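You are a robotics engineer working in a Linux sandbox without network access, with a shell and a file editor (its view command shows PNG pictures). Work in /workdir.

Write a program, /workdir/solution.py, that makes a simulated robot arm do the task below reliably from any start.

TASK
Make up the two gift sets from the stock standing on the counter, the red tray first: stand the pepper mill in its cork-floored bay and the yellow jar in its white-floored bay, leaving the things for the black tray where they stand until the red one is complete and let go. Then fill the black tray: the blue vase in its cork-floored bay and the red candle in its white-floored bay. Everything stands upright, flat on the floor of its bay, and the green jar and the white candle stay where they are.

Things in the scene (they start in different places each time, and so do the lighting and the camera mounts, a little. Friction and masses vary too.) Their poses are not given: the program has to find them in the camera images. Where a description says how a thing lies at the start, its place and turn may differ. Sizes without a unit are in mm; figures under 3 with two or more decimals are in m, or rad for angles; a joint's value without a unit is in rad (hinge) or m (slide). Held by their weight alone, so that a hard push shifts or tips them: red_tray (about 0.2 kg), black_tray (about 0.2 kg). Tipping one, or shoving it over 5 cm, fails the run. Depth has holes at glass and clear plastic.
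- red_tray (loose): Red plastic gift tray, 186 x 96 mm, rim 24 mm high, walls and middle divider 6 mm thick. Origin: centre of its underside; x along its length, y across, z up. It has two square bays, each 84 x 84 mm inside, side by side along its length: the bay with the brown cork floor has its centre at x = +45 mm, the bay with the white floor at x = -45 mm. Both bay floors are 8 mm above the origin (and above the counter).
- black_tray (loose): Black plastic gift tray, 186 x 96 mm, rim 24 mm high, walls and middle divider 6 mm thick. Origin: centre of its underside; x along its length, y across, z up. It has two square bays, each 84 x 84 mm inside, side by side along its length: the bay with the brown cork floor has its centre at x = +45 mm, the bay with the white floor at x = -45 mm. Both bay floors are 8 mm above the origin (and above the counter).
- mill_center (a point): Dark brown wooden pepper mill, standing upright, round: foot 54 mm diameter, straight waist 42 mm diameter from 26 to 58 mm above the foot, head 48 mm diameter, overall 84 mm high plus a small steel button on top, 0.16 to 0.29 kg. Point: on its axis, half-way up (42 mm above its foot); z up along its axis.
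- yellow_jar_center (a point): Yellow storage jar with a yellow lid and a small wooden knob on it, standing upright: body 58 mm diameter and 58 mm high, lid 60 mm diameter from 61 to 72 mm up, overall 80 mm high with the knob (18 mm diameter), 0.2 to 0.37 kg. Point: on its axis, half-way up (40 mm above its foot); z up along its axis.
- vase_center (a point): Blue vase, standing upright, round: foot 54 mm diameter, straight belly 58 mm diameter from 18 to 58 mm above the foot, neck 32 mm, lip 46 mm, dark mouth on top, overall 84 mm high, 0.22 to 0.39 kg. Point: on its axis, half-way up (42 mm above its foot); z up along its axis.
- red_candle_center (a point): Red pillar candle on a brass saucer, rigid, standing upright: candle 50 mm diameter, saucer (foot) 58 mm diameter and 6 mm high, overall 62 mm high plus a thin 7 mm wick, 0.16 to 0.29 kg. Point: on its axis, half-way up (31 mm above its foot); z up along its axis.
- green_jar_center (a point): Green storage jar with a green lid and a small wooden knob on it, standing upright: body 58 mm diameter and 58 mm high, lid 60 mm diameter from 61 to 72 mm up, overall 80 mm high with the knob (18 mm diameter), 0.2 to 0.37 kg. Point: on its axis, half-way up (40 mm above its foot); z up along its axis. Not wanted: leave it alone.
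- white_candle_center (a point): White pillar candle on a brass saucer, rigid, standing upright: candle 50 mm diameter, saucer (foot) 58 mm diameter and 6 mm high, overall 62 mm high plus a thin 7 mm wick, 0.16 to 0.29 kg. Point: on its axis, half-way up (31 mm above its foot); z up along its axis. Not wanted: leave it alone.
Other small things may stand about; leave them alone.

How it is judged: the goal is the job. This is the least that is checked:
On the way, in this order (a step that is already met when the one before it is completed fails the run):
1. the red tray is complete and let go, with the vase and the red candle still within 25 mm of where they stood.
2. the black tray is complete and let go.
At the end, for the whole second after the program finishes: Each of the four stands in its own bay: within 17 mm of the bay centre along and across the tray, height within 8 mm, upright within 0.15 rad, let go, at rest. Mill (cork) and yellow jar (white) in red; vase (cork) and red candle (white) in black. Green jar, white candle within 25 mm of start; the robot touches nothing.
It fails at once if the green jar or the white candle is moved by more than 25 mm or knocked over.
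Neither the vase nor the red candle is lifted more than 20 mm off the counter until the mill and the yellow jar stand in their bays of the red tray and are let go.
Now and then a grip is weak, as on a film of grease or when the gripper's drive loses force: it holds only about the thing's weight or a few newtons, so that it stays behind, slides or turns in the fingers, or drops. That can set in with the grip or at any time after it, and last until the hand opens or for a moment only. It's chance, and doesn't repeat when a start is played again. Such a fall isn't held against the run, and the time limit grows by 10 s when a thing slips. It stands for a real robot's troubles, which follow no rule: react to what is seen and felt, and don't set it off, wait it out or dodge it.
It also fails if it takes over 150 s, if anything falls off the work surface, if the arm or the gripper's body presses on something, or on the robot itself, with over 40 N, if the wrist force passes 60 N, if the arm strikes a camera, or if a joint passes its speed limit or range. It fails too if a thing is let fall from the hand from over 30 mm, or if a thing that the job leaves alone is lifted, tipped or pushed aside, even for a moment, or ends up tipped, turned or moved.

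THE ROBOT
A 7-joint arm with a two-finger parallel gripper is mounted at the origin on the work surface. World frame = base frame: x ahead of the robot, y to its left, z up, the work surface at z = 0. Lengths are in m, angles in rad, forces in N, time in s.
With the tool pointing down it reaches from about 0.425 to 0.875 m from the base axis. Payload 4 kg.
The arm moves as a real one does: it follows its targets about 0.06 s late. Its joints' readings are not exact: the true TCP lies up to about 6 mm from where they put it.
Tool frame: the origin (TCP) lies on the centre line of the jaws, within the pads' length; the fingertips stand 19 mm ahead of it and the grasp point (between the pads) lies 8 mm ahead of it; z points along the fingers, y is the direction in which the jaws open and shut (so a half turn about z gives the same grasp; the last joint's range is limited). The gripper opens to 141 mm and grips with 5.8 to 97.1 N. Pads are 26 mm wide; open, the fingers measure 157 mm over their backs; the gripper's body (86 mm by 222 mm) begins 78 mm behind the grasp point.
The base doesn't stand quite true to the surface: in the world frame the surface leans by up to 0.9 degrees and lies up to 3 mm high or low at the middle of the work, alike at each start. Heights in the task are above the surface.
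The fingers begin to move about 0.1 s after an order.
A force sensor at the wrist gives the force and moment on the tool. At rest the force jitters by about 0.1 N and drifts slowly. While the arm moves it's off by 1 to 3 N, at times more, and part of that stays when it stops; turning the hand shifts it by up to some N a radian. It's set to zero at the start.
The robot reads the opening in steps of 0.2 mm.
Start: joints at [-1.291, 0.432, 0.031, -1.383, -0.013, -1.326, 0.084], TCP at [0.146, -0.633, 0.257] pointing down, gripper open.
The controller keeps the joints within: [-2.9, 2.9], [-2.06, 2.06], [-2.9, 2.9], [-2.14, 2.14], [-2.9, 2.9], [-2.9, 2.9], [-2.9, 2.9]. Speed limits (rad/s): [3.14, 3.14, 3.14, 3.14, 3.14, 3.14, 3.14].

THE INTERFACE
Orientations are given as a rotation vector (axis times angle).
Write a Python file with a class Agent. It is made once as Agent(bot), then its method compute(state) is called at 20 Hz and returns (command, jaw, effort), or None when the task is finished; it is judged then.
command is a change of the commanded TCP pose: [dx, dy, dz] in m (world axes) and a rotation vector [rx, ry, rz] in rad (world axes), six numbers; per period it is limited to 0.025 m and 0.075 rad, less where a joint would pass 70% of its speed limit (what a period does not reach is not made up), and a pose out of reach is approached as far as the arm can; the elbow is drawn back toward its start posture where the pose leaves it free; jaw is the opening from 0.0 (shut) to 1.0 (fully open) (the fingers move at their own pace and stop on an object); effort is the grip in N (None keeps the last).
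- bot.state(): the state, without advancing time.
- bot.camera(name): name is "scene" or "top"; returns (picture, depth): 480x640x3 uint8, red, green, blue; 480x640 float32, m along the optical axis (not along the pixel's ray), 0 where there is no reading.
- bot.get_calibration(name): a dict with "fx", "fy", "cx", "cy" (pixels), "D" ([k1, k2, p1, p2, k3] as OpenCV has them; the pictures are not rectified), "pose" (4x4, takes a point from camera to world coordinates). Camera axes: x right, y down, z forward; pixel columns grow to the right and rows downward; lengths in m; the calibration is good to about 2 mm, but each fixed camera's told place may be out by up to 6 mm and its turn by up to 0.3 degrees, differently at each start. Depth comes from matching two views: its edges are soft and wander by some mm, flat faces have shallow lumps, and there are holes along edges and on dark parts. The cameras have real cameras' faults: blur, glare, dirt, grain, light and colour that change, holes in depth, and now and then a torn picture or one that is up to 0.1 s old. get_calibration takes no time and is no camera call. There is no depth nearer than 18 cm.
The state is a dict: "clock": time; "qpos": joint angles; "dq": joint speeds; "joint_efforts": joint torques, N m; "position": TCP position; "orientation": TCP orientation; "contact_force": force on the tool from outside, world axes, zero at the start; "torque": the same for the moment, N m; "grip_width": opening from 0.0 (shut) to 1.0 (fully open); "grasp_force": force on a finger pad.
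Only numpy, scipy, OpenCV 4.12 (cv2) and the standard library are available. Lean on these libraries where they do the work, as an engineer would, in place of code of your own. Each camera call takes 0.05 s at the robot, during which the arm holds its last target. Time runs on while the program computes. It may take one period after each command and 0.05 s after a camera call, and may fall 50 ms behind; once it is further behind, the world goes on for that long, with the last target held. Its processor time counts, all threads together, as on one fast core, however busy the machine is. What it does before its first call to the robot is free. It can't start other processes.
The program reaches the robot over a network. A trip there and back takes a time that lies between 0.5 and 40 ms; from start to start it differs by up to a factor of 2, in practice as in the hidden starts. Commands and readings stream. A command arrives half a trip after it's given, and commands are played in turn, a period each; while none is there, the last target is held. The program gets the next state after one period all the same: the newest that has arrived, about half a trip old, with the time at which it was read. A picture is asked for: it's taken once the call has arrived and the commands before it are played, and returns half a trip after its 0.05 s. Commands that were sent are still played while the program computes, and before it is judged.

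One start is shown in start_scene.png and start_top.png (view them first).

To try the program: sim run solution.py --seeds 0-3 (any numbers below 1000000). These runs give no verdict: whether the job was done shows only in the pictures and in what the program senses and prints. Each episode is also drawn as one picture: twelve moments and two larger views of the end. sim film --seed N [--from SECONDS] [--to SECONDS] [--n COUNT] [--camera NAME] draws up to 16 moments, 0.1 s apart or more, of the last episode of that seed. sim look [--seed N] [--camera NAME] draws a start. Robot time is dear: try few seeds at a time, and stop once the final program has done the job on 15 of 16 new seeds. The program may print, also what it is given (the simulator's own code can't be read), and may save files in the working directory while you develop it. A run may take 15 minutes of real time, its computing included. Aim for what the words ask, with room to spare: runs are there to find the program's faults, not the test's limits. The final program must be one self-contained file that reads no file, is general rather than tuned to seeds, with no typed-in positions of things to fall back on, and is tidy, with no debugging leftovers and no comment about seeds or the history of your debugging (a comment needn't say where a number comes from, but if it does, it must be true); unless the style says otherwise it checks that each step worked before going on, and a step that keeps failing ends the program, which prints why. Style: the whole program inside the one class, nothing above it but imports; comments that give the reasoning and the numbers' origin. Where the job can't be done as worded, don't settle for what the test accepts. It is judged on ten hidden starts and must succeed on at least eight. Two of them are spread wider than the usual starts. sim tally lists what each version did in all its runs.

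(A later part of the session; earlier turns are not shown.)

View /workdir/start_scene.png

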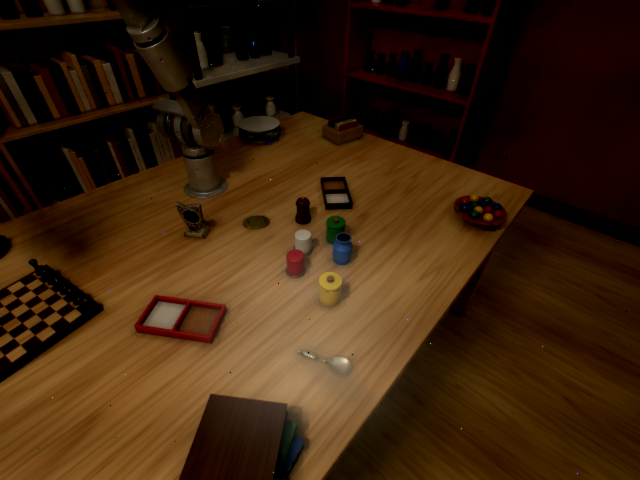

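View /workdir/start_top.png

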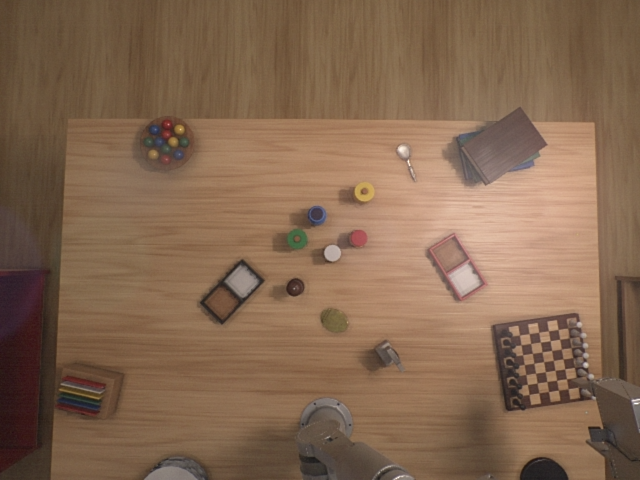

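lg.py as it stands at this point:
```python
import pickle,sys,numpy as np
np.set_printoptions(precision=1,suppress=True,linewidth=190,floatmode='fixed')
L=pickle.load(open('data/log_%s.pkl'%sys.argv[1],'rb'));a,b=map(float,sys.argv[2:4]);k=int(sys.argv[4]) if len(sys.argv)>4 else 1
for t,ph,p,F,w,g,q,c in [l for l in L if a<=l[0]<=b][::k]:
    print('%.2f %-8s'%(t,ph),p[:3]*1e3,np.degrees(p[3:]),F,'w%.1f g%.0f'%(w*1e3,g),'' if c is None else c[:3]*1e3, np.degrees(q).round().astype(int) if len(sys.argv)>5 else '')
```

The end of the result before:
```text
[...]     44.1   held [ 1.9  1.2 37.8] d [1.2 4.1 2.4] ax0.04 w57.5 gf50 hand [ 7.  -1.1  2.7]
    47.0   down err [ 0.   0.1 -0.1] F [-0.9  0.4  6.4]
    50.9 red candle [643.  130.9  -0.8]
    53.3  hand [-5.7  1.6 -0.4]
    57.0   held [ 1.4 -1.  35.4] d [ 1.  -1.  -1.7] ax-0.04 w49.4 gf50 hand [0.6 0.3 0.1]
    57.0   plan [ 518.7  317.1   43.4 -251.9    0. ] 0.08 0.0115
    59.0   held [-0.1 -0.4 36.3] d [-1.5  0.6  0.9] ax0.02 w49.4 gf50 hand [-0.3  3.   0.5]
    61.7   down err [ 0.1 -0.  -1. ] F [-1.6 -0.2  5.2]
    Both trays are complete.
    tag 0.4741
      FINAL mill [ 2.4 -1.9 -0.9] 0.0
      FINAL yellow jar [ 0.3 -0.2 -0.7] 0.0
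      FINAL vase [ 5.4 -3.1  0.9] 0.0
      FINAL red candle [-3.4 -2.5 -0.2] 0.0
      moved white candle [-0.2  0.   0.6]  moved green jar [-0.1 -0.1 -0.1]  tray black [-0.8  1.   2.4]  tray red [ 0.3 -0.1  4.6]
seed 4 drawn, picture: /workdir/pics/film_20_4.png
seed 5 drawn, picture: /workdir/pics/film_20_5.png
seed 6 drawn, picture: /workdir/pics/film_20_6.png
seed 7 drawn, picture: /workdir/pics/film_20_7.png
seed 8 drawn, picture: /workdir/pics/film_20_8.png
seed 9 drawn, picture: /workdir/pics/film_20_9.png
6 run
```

```bash
cd /workdir; python3 lg.py 0.5016 23.6 28; echo; python3 lg.py 0.4942 11 15 2; echo;  python3 lg.py 0.4654 58.5 62 2; python3 - <<'E'
import pickle,glob,numpy as np
for f in glob.glob('data/log_*'):
    L=pickle.load(open(f,'rb'))
    print(f,[(round(l[0],1),round(l[5])) for l in L if l[1] in('lift','carry','set_down') and abs(l[5]-50)>2][::8])
E
```

```text
23.64 grasp    [424.5  -3.0  38.2] [-11.9   0.0] [-0.3  0.1  0.4] w77.2 g0 [0.0 0.0 0.0] 
23.69 grasp    [424.5  -3.0  38.2] [-11.9   0.0] [-0.4 -0.1  0.1] w70.6 g0 [0.0 0.0 0.0] 
23.74 grasp    [424.5  -3.0  38.2] [-11.9   0.0] [-0.3  0.1  0.1] w63.6 g0 [0.0 0.0 0.0] 
23.79 grasp    [424.6  -3.2  38.2] [-12.0   0.0] [-0.2 -0.4 -0.4] w58.3 g50 [0.0 0.0 0.0] 
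23.84 grasp    [424.6  -3.1  38.2] [-11.9   0.0] [-0.3  0.4 -0.4] w58.1 g50 [0.0 0.0 0.0] 
23.89 grasp    [424.6  -3.1  38.2] [-11.9   0.0] [-0.1 -0.0 -0.3] w57.9 g50 [0.0 0.0 0.0] 
23.94 grasp    [424.6  -3.1  38.2] [-11.9   0.0] [-0.2 -0.1 -0.1] w57.9 g50 [0.0 0.0 0.0] 
23.99 lift     [424.6  -3.1  38.2] [-11.9   0.0] [-0.6 -0.1 -0.1] w57.9 g50 [-0.0  0.0  0.4] 
24.04 lift     [424.6  -3.1  38.2] [-11.9   0.0] [-0.3 -0.3 -0.1] w57.9 g50 [-0.0  0.0  1.7] 
24.09 lift     [424.6  -3.1  38.2] [-11.9   0.0] [-0.3 -0.8 -1.3] w57.9 g50 [-0.0  0.0  3.3] 
24.14 lift     [424.5  -2.8  38.8] [-12.0  -0.0] [ 0.0 -0.0 -5.1] w57.9 g50 [-0.0 -0.0  4.6] 
24.19 lift     [423.5  -2.8  41.4] [-12.0   0.1] [-0.3  0.3 -4.5] w57.9 g50 [ 0.1 -0.0  5.0] 
24.24 lift     [421.8  -2.9  45.8] [-11.9   0.3] [-0.4 -0.2 -4.3] w57.9 g50 [ 0.3 -0.0  5.0] 
24.29 lift     [421.0  -3.0  51.0] [-11.9   0.5] [-1.2 -0.1 -3.9] w57.9 g50 [ 0.4 -0.0  5.0] 
24.34 lift     [422.2  -3.1  56.5] [-11.9   0.3] [-0.4 -0.2 -2.9] w57.9 g50 [0.2 0.0 5.0] 
24.39 lift     [423.8  -3.1  62.1] [-11.9   0.2] [ 0.1  0.0 -3.0] w57.9 g50 [0.0 0.0 5.0] 
24.44 lift     [425.2  -3.0  67.5] [-11.9   0.0] [-0.4  0.2 -3.8] w57.9 g50 [-0.1 -0.0  5.0] 
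24.49 lift     [426.3  -3.0  72.8] [-11.9  -0.1] [-0.1  0.1 -3.5] w57.9 g50 [-0.2 -0.0  4.6] 
24.54 lift     [426.7  -3.0  78.0] [-11.9  -0.2] [ 0.0 -0.0 -2.9] w57.9 g50 [-0.3 -0.0  3.3] 
24.59 lift     [426.3  -3.0  82.6] [-11.9  -0.2] [ 0.1 -0.0 -2.4] w57.9 g50 [-0.2 -0.0  1.7] 
24.64 lift     [425.9  -3.0  86.0] [-11.9  -0.1] [-0.4  0.4 -1.9] w57.9 g50 [-0.2 -0.0  0.4] 
24.69 lift     [425.6  -3.0  87.9] [-11.9  -0.1] [-0.5 -0.0 -2.4] w57.9 g50 [-0.1 -0.0 -0.0] 
24.74 lift     [425.2  -2.9  88.4] [-11.9  -0.1] [-0.6  0.0 -3.0] w57.9 g50 [-0.1 -0.0 -0.0] 
24.79 lift     [424.8  -2.9  88.4] [-11.9   0.0] [-0.6  0.0 -3.5] w57.9 g50 [0.0 0.0 0.0] 
24.84 lift     [424.5  -3.0  88.4] [-11.9   0.0] [-0.4  0.2 -3.3] w57.9 g50 [0.0 0.0 0.0] 
24.89 lift     [424.4  -3.0  88.4] [-11.9   0.1] [-0.2  0.0 -3.4] w57.9 g50 [0.0 0.0 0.0] 
24.94 lift     [424.3  -3.0  88.4] [-11.9   0.1] [-0.2 -0.2 -3.3] w57.9 g50 [0.0 0.0 0.0] 
25.14 lift     [424.8  -3.5  89.5] [-11.9   0.1] [-0.4  0.0 -3.1] w58.1 g39 [0.0 0.0 0.0] 
25.19 carry    [424.8  -3.5  89.6] [-11.9   0.1] [-0.0  0.2 -1.7] w58.5 g24 [0.1 0.0 0.0] 
25.24 carry    [424.8  -3.5  89.5] [-11.9   0.1] [-0.4  0.1 -3.6] w58.1 g50 [0.4 0.2 0.0] 
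25.29 carry    [424.7  -3.5  89.6] [-11.9   0.1] [-0.4  0.2 -3.3] w58.1 g50 [0.9 0.6 0.0] 
25.34 carry    [424.8  -3.4  89.7] [-12.0   0.1] [-0.3 -0.3 -3.5] w58.1 g50 [1.8 1.2 0.0] 
25.39 carry    [425.7  -3.1  90.2] [-12.1   0.1] [-2.1 -0.1 -2.7] w58.1 g50 [ 3.0  2.1 -0.0] 
25.44 carry    [428.2  -2.6  90.6] [-12.2  -0.1] [-1.1 -0.1 -3.3] w58.1 g50 [ 4.0  3.6 -0.1] 
25.49 carry    [431.8  -1.3  90.7] [-12.6  -0.2] [-0.9 -2.0 -3.0] w58.1 g50 [ 4.6  5.4 -0.1] 
25.54 carry    [435.9   2.0  90.6] [-13.0  -0.2] [-0.3 -2.2 -3.3] w58.1 g50 [ 4.2  7.7 -0.1] 
25.59 carry    [440.5   7.6  90.3] [-13.5  -0.2] [-0.5 -2.5 -4.0] w58.1 g50 [ 2.8  9.9 -0.1] 
25.64 carry    [445.1  15.2  90.1] [-14.0  -0.2] [-0.4 -1.8 -3.9] w58.1 g50 [ 1.3 11.3 -0.1] 
25.69 carry    [449.7  25.0  90.0] [-14.7  -0.5] [ 2.4 -1.5 -5.0] w58.1 g50 [ 0.2 12.1 -0.0] 
25.74 carry    [451.8  36.6  90.1] [-15.3  -0.5] [ 1.0  0.1 -3.4] w58.1 g50 [-0.3 12.4 -0.1] 
25.79 carry    [451.9  48.9  90.0] [-16.0  -0.4] [ 0.5  0.1 -3.0] w58.1 g50 [-0.3 12.5 -0.1] 
25.84 carry    [451.3  61.6  89.8] [-16.7  -0.4] [ 0.6 -0.1 -3.2] w58.1 g50 [-0.2 12.5 -0.0] 
25.89 carry    [450.6  74.3  89.7] [-17.5  -0.3] [-0.3 -0.1 -2.8] w58.1 g50 [-0.1 12.5 -0.0] 
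25.94 carry    [449.8  86.8  89.7] [-18.2  -0.2] [-0.1  0.1 -3.2] w58.1 g50 [ 0.1 12.5 -0.0] 
25.99 carry    [448.9  99.3  89.6] [-19.0  -0.0] [-1.2 -0.6 -2.2] w58.1 g50 [ 0.3 12.5 -0.0] 
26.04 carry    [449.0 111.7  89.6] [-19.7  -0.0] [-0.8  0.2 -2.8] w58.1 g50 [ 0.9 12.5 -0.0] 
26.09 carry    [449.4 124.3  89.6] [-20.5  -0.0] [-0.7 -0.8 -3.4] w58.1 g50 [ 1.9 12.3  0.0] 
26.14 carry    [450.2 136.9  89.6] [-21.2  -0.0] [-0.9 -0.7 -3.3] w58.1 g50 [ 3.7 11.9  0.0] 
26.19 carry    [451.8 149.7  89.6] [-21.9   0.0] [-1.2 -1.0 -3.4] w58.1 g50 [ 5.5 11.2  0.0] 
26.24 carry    [454.8 163.0  89.6] [-22.3   0.0] [-0.8 -1.0 -3.3] w58.1 g50 [ 7.0 10.4  0.1] 
26.29 carry    [459.4 176.4  89.5] [-22.8   0.1] [-2.3  3.5 -3.7] w58.1 g50 [8.0 9.6 0.1] 
26.34 carry    [466.5 186.5  89.5] [-23.4   0.0] [-1.1  0.8 -4.7] w58.1 g50 [8.8 8.9 0.1] 
26.39 carry    [474.6 195.9  89.6] [-24.0   0.0] [-1.4  0.4 -4.6] w58.1 g50 [9.5 8.2 0.1] 
26.44 carry    [483.2 205.2  89.6] [-24.6  -0.0] [-1.1  0.5 -4.0] w58.1 g50 [10.2  7.2  0.1] 
26.49 carry    [492.4 214.0  89.6] [-25.1   0.0] [-1.2  1.0 -3.8] w58.1 g50 [11.0  6.0  0.1] 
26.54 carry    [502.4 221.7  89.6] [-25.7   0.0] [-1.2  0.7 -3.2] w58.1 g50 [11.5  5.0  0.1] 
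26.59 carry    [513.1 228.1  89.5] [-26.3   0.0] [-0.4  0.6 -3.3] w58.1 g50 [11.4  5.0  0.1] 
26.64 carry    [524.5 233.4  89.5] [-27.0   0.0] [ 0.2  0.7 -4.0] w58.1 g50 [10.9  6.0  0.1] 
26.69 carry    [535.9 238.4  89.5] [-27.8   0.0] [-0.2  0.4 -2.9] w58.1 g50 [10.2  7.0  0.1] 
26.74 carry    [547.2 243.3  89.4] [-28.6   0.1] [-0.0  0.4 -3.4] w58.1 g50 [9.5 7.4 0.1] 
26.79 carry    [558.4 248.0  89.3] [-29.4   0.1] [-0.1  0.5 -2.8] w58.1 g50 [8.9 7.0 0.1] 
26.84 carry    [569.2 253.6  89.4] [-30.0  -0.1] [-0.1 -2.4 -2.4] w58.1 g50 [8.3 6.0 0.1] 
26.89 carry    [578.6 261.9  89.4] [-30.5  -0.1] [ 0.6  0.5 -3.7] w58.1 g50 [7.6 4.4 0.1] 
26.94 carry    [586.8 269.4  89.3] [-30.9  -0.1] [ 1.1  0.8 -4.1] w58.1 g50 [6.6 2.7 0.1] 
26.99 carry    [593.6 275.5  89.3] [-31.2  -0.1] [ 0.6  0.9 -3.9] w58.1 g50 [5.2 1.5 0.1] 
27.04 carry    [599.2 280.4  89.2] [-31.3  -0.1] [ 0.9  1.2 -3.2] w58.1 g50 [3.6 0.7 0.1] 
27.09 carry    [603.8 283.2  89.1] [-31.6  -0.0] [ 0.6  2.7 -3.7] w58.1 g50 [2.2 0.3 0.1] 
27.14 carry    [607.6 282.7  89.1] [-31.8  -0.0] [ 1.2  1.2 -3.5] w58.1 g50 [ 1.2 -0.1  0.1] 
27.19 carry    [610.1 281.0  89.2] [-32.0  -0.0] [ 0.3  0.7 -3.2] w58.1 g50 [ 0.5 -0.0  0.1] 
27.24 carry    [611.8 278.7  89.1] [-32.2   0.0] [-0.1  0.4 -3.1] w58.1 g50 [0.0 0.2 0.1] 
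27.29 carry    [613.2 276.0  89.0] [-32.4   0.0] [-0.3  0.0 -2.5] w58.1 g50 [-0.1  0.4  0.1] 
27.34 carry    [614.2 273.3  88.5] [-32.6  -0.0] [ 1.0 -3.5 -3.7] w58.1 g50 [-0.1  0.4  0.1] 
27.39 carry    [613.7 273.8  88.4] [-32.6   0.1] [-0.2 -0.6 -2.8] w58.1 g50 [-0.2  0.4  0.1] 
27.44 set_down [612.9 275.6  87.6] [-32.5   0.2] [-0.5  0.3 -4.2] w58.1 g50 [0.0 0.0 0.0] 
27.49 set_down [612.5 276.9  87.3] [-32.4   0.2] [-0.4  0.2 -3.6] w58.1 g50 [0.0 0.0 0.0] 
27.54 set_down [612.4 277.8  87.4] [-32.3   0.2] [-0.4  0.4 -3.8] w58.1 g50 [0.0 0.0 0.0] 
27.59 set_down [612.5 278.5  87.8] [-32.3   0.2] [-0.2  0.3 -3.3] w58.1 g50 [0.0 0.0 0.0] 
27.80 set_down [613.0 279.4  89.0] [-32.3   0.1] [-0.1 -0.0 -3.3] w58.1 g50 [0.0 0.0 0.0] 
27.85 set_down [613.1 279.1  89.1] [-32.3   0.1] [-0.3 -0.4 -3.5] w58.1 g50 [-0.2  0.3 -0.0] 
27.90 set_down [613.0 279.1  89.3] [-32.3   0.1] [-0.3 -0.2 -3.2] w58.1 g50 [-0.4  0.6 -0.0] 
27.95 set_down [612.7 279.5  89.3] [-32.3   0.1] [ 0.1 -0.4 -3.4] w58.1 g50 [-0.2  0.3 -0.0] 
28.00 set_down [612.2 280.1  89.4] [-32.3   0.0] [-0.0 -0.3 -3.4] w58.1 g50 [ 0.0  0.0 -0.0] 

11.04 carry    [646.2 342.9  85.3] [-37.5   0.1] [ 0.7  1.1 -3.1] w44.7 g49 [-11.2   5.5  -0.0] 
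11.14 carry    [624.4 356.4  85.6] [-38.3   0.1] [ 1.4  1.3 -2.7] w44.7 g49 [-12.5   0.7  -0.1] 
11.24 carry    [597.6 364.6  85.9] [-38.9   0.1] [ 0.2  1.3 -2.2] w44.7 g49 [-12.2  -2.5  -0.1] 
11.34 carry    [572.4 361.9  86.3] [-40.0   0.1] [ 0.5 -0.4 -2.5] w44.7 g49 [-12.2  -2.1  -0.1] 
11.44 carry    [549.3 353.6  86.8] [-41.4   0.1] [ 0.2  0.3 -2.2] w44.7 g49 [-11.3  -0.6  -0.2] 
11.54 carry    [527.6 347.2  87.0] [-42.7   0.0] [ 1.7 -2.5 -1.8] w44.7 g49 [-8.8  0.3 -0.2] 
11.64 carry    [507.8 348.8  87.1] [-43.4   0.1] [-0.2 -0.7 -2.6] w44.7 g49 [-5.3  0.0 -0.1] 
11.74 carry    [492.2 353.3  87.0] [-43.4   0.2] [-3.2  3.3 -1.9] w44.7 g49 [-2.2 -0.4 -0.1] 
11.84 carry    [486.9 350.7  87.0] [-43.8   0.1] [-0.3 -0.1 -1.9] w44.7 g49 [-0.4 -0.2 -0.1] 
11.94 carry    [486.4 347.8  87.0] [-44.2   0.0] [ 0.3 -0.0 -2.4] w44.7 g49 [-0.0  0.2 -0.1] 
12.04 carry    [487.4 346.1  87.0] [-44.4   0.0] [ 0.4  0.2 -2.5] w44.7 g49 [ 0.3  0.3 -0.0] 
12.14 set_down [488.8 344.2  87.0] [-44.7   0.0] [ 1.5 -1.6 -2.1] w44.7 g49 [0.0 0.0 0.0] 
12.24 set_down [488.3 345.0  87.0] [-44.6   0.0] [-0.1  0.3 -2.1] w44.7 g49 [0.0 0.0 0.0] 
12.50 set_down [485.8 342.5  84.6] [-44.6  -0.0] [ 0.6 -0.0 -2.1] w44.7 g49 [ 0.2 -0.4  0.0] 
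12.60 set_down [485.2 343.0  84.7] [-44.5   0.0] [ 0.2  0.2 -2.2] w44.7 g49 [ 0.0  0.0 -0.0] 
12.70 set_down [485.0 343.0  84.7] [-44.5   0.0] [ 0.6  0.1 -2.3] w44.7 g49 [ 0.0 -0.0 -0.5] 
12.80 set_down [485.1 343.6  84.5] [-44.4   0.0] [ 0.4  0.0 -1.8] w44.7 g49 [ 0.2 -0.3 -3.3] 
12.90 set_down [485.8 344.4  82.0] [-44.4  -0.0] [ 1.0  0.3 -0.9] w44.7 g49 [ 0.2 -0.5 -3.8] 
13.00 set_down [485.7 344.2  74.0] [-44.3  -0.0] [ 0.6  0.1 -2.7] w44.7 g49 [ 0.1 -0.4 -1.9] 
13.10 set_down [485.0 342.5  67.6] [-44.4  -0.0] [ 0.5  0.3 -3.4] w44.7 g49 [ 0.1 -0.1  0.0] 
13.20 set_down [485.2 341.7  66.2] [-44.4  -0.0] [ 0.4  0.5 -2.4] w44.7 g49 [ 0.0 -0.0 -0.7] 
13.30 set_down [485.8 341.6  65.3] [-44.5  -0.0] [ 0.4  0.2 -1.5] w44.7 g49 [ 0.0  0.0 -1.4] 
13.40 set_down [486.2 342.0  62.5] [-44.5  -0.0] [ 0.2  0.2 -2.2] w44.7 g49 [-0.0 -0.0 -1.4] 
13.50 set_down [486.1 341.7  59.3] [-44.5  -0.0] [ 0.4 -0.1 -2.2] w44.7 g49 [ 0.0  0.0 -1.4] 
13.60 set_down [486.1 341.4  56.3] [-44.5  -0.0] [ 0.4  0.0 -2.1] w44.7 g49 [ 0.0  0.0 -1.4] 
13.70 set_down [486.0 341.5  53.3] [-44.5  -0.0] [ 0.3  0.2 -2.2] w44.7 g49 [ 0.1  0.0 -1.4] 
13.80 set_down [486.0 341.6  50.4] [-44.6   0.0] [ 0.7  0.5 -2.1] w44.7 g49 [ 0.1  0.0 -1.4] 
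13.90 set_down [486.0 341.6  47.6] [-44.6   0.0] [ 0.6  0.5 -2.5] w44.7 g49 [0.0 0.0 0.0] 
14.00 set_down [485.9 341.5  46.7] [-44.7   0.0] [ 0.3  0.2 -2.2] w44.7 g49 [ 0.0  0.0 -0.3] 
14.10 set_down [486.1 341.7  46.6] [-44.7   0.0] [ 0.3  0.3 -1.8] w44.7 g49 [-0.0 -0.0 -0.6] 
14.20 set_down [486.1 341.8  45.5] [-44.7   0.0] [ 0.3 -0.1 -2.1] w44.7 g49 [-0.0 -0.0 -0.6] 
14.30 set_down [486.0 341.7  44.3] [-44.7   0.0] [ 0.4  0.1 -1.8] w44.7 g49 [ 0.0 -0.0 -0.6] 
14.40 set_down [486.0 341.7  43.1] [-44.7   0.0] [ 0.6  0.0 -2.1] w44.7 g49 [ 0.0 -0.0 -0.6] 
14.50 set_down [486.0 341.7  41.9] [-44.7   0.0] [ 0.5  0.2 -2.2] w44.7 g49 [ 0.0 -0.0 -0.6] 
14.60 set_down [486.1 341.8  41.7] [-44.7   0.0] [-1.1 -0.4  5.9] w44.7 g49 [0.0 0.0 0.0] 
14.70 let_go   [486.1 341.8  41.7] [-44.7   0.0] [-1.4 -0.5  6.0] w44.7 g49 [0.0 0.0 0.0] 
14.80 let_go   [486.1 341.8  41.7] [-44.7   0.0] [-1.3 -0.5  6.0] w44.7 g49 [0.0 0.0 0.0] 
14.90 let_go   [486.7 342.3  41.0] [-44.7   0.0] [ 0.5  0.4 -0.2] w53.6 g0 [0.0 0.0 0.0] 
15.00 let_go   [486.5 342.2  40.8] [-44.7   0.0] [ 0.3 -0.1  0.1] w67.0 g0 [0.0 0.0 0.0] 

58.52 carry    [ 480.6 -349.3   88.9] [-79.5  -0.2] [ 0.9 -1.0 -1.9] w49.4 g50 [ 1.1 -3.5 -0.0] 
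58.62 carry    [ 483.7 -357.0   88.9] [-80.8  -0.1] [ 0.2 -1.8 -2.1] w49.4 g50 [ 0.4 -1.1 -0.0] 
58.72 carry    [ 486.7 -357.5   88.6] [-81.2   0.0] [ 0.9  0.3 -2.0] w49.4 g50 [-0.2 -0.1  0.0] 
58.82 carry    [ 487.7 -356.8   88.0] [-81.1   0.1] [ 0.2  0.3 -2.3] w49.4 g50 [-0.3 -0.1  0.1] 
58.92 set_down [ 488.5 -356.4   87.5] [-81.0   0.1] [-0.0  0.5 -2.3] w49.4 g50 [0.0 0.0 0.0] 
59.02 set_down [ 488.7 -356.0   87.7] [-81.0   0.1] [ 0.2  0.1 -2.1] w49.4 g50 [0.0 0.0 0.0] 
59.27 set_down [ 486.9 -355.3   89.2] [-81.0   0.0] [ 0.0 -0.0 -2.1] w49.4 g50 [0.0 0.0 0.0] 
59.38 set_down [ 486.7 -355.4   89.4] [-81.0  -0.0] [ 0.3  0.1 -2.3] w49.4 g50 [-0.1  0.3 -0.0] 
59.48 set_down [ 486.2 -355.2   89.5] [-81.1  -0.0] [ 0.1  0.1 -2.1] w49.4 g50 [ 0.0  0.0 -0.0] 
59.58 set_down [ 486.1 -355.1   89.5] [-81.1  -0.0] [ 0.2  0.2 -2.0] w49.4 g50 [ 0.0  0.0 -2.0] 
59.67 set_down [ 486.5 -355.4   87.8] [-81.1  -0.1] [ 0.4  0.2 -1.9] w49.4 g50 [ 0.1  0.1 -4.0] 
59.77 set_down [ 487.1 -355.5   82.7] [-81.0  -0.2] [ 0.5  0.2 -1.7] w49.4 g50 [-0.0  0.1 -3.4] 
59.88 set_down [ 486.7 -354.8   74.5] [-81.0  -0.1] [ 0.2 -0.3 -3.1] w49.4 g50 [-0.0 -0.0 -0.6] 
59.98 set_down [ 486.0 -354.3   70.7] [-81.0   0.0] [ 0.2  0.1 -2.8] w49.4 g50 [ 0.1 -0.1  0.0] 
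60.08 set_down [ 485.8 -354.5   70.2] [-81.0   0.1] [ 0.3  0.4 -1.8] w49.4 g50 [ 0.1 -0.0 -1.5] 
60.17 set_down [ 486.4 -355.0   68.1] [-81.0  -0.0] [ 0.1  0.0 -2.0] w49.4 g50 [-0.0  0.0 -1.5] 
60.27 set_down [ 486.5 -354.9   64.7] [-81.0  -0.0] [ 0.3  0.1 -2.1] w49.4 g50 [ 0.0  0.0 -1.5] 
60.38 set_down [ 486.4 -354.8   61.6] [-81.0  -0.0] [ 0.1  0.1 -2.1] w49.4 g50 [ 0.0 -0.0 -1.5] 
60.48 set_down [ 486.4 -354.8   58.6] [-81.0  -0.0] [-0.2  0.0 -1.9] w49.4 g50 [ 0.0 -0.0 -1.5] 
60.58 set_down [ 486.5 -354.8   55.6] [-81.0  -0.0] [-0.1 -0.0 -2.1] w49.4 g50 [ 0.0 -0.0 -1.5] 
60.67 set_down [ 486.6 -354.9   52.7] [-81.0  -0.0] [ 0.3  0.2 -1.7] w49.4 g50 [ 0.0 -0.0 -0.7] 
60.77 set_down [ 486.5 -354.8   50.5] [-81.0  -0.0] [ 0.3  0.3 -2.8] w49.4 g50 [ 0.0 -0.0  0.0] 
60.88 set_down [ 486.5 -354.8   50.1] [-81.0  -0.0] [ 0.5 -0.1 -2.2] w49.4 g50 [ 0.0  0.0 -0.6] 
60.98 set_down [ 486.6 -354.9   49.4] [-81.0  -0.0] [ 0.2 -0.1 -2.1] w49.4 g50 [-0.0  0.0 -0.6] 
61.08 set_down [ 486.7 -354.9   48.6] [-81.0  -0.0] [-0.1  0.1 -2.3] w49.4 g50 [-0.0  0.0 -0.6] 
61.17 set_down [ 486.7 -354.9   47.6] [-81.0  -0.0] [ 0.3  0.1 -2.2] w49.4 g50 [-0.0  0.0 -0.6] 
61.27 set_down [ 486.6 -354.8   46.3] [-81.0  -0.0] [ 0.3  0.6 -2.0] w49.4 g50 [-0.0  0.0 -0.6] 
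61.38 set_down [ 486.6 -355.0   45.4] [-81.0  -0.0] [0.2 0.3 1.8] w49.4 g50 [-0.0  0.0 -0.6] 
61.48 set_down [ 486.6 -355.0   45.3] [-81.0  -0.0] [-1.9  1.4  9.9] w49.4 g50 [0.0 0.0 0.0] 
61.58 let_go   [ 486.6 -355.0   45.2] [-81.0  -0.0] [-3.7  2.9 14.9] w49.4 g50 [0.0 0.0 0.0] 
61.67 let_go   [ 486.8 -355.1   45.2] [-81.0  -0.1] [-4.5  3.3 18.5] w49.4 g50 [0.0 0.0 0.0] 
61.77 let_go   [ 488.1 -355.2   43.6] [-81.0  -0.2] [0.3 0.3 0.4] w58.3 g0 [0.0 0.0 0.0] 
61.88 let_go   [ 487.5 -354.5   43.0] [-81.0  -0.1] [0.2 0.3 0.0] w69.6 g0 [0.0 0.0 0.0] 
61.98 let_go   [ 487.0 -354.3   42.6] [-81.0  -0.0] [0.0 0.2 0.2] w71.7 g0 [0.0 0.0 0.0] 
data/log_0.4882.pkl []
data/log_0.4814.pkl []
data/log_0.4654.pkl []
data/log_0.5016.pkl [(25.1, 39)]
data/log_0.4741.pkl [(8.1, 22)]
data/log_0.4747.pkl []
data/log_0.4942.pkl [(42.3, 47), (42.9, 46), (43.3, 46), (43.7, 46), (44.1, 46), (44.5, 46), (44.9, 46), (45.4, 46), (45.8, 46), (46.2, 46), (46.6, 46), (47.0, 46), (47.4, 46)]
data/log_0.4629.pkl [(38.1, 13)]
data/log_0.4621.pkl []
```

```bash
cd /workdir; python3 lg.py 0.5016 21 24 6 q; python3 - <<'E'
import numpy as np
from scipy.spatial.transform import Rotation as R
for q4 in(1.9,2.0,2.1,2.14):
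  o=[]
  for q3 in(0,):
    r3=R.from_euler('z',q3);r4=r3*R.from_euler('y',q4)
    w=np.array([0,.0725,.5132])+r3.apply([0,-.0677,0])+r4.apply([0,-.0527,.4439])
    s=np.linalg.norm(w);o.append((s,np.sqrt(s*s-.146**2)))
  print(q4,o)
E
for s in 100 101 102 103; do sim look --seed $s --camera top; done
```

```text
21.03 grasp    [441.1  55.1 146.4] [-1.5  0.0] [-0.6 -2.2 -0.6] w86.0 g0 [ -3.5 -13.0  -2.3] [  27   11  -14 -115    3  -54   13]
21.33 grasp    [423.5  -0.9 136.6] [-9.7  0.1] [-0.6 -0.3 -0.2] w86.0 g0 [-0.2 -1.1 -0.2] [  24   10  -18 -118    4  -52   13]
21.63 grasp    [423.2  -4.0 136.0] [-10.5  -0.0] [-0.2  0.1 -0.0] w86.0 g0 [0.0 0.0 0.0] [  24   10  -18 -118    4  -52   14]
22.09 grasp    [422.7  -3.0 134.1] [-11.2  -0.0] [-0.6  0.1 -0.4] w86.0 g0 [ 0.3 -0.1  0.4] [  24   10  -18 -118    4  -52   14]
22.39 grasp    [424.2  -3.0 134.9] [-11.9  -0.0] [-1.5 -0.4  0.0] w86.0 g0 [ 0.0 -0.0 -4.4] [  24   10  -18 -118    4  -52   15]
22.69 grasp    [424.0  -2.5 104.8] [-11.8   0.0] [-0.4  0.7 -0.4] w86.0 g0 [ 0.1 -0.1 -5.7] [  23   13  -19 -119    6  -48   13]
22.99 grasp    [423.9  -4.9  69.8] [-12.0   0.1] [-0.4  0.4  0.5] w86.0 g0 [ 0.2  0.2 -5.7] [  23   17  -19 -121    8  -43   11]
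23.29 grasp    [424.0  -3.4  39.9] [-11.9   0.1] [-0.2  0.1 -1.3] w86.0 g0 [ 0.1  0.0 -0.3] [  25   21  -21 -122   12  -39    8]
23.59 grasp    [424.5  -3.0  38.2] [-11.9   0.0] [-0.5  0.1  0.4] w83.0 g0 [0.0 0.0 0.0] [  25   21  -21 -122   12  -39    7]
23.89 grasp    [424.6  -3.1  38.2] [-11.9   0.0] [-0.1 -0.0 -0.3] w57.9 g50 [0.0 0.0 0.0] [  25   21  -21 -122   12  -39    7]
1.9 [(np.float64(0.5616217621912457), np.float64(0.5423126439304178))]
2.0 [(np.float64(0.5226006803718314), np.float64(0.5017922589330182))]
2.1 [(np.float64(0.4823882283619302), np.float64(0.4597634205351288))]
2.14 [(np.float64(0.4659987177498473), np.float64(0.44253678371916366))]
picture: /workdir/pics/look_1.png
picture: /workdir/pics/look_2.png
picture: /workdir/pics/look_3.png
picture: /workdir/pics/look_4.png
```

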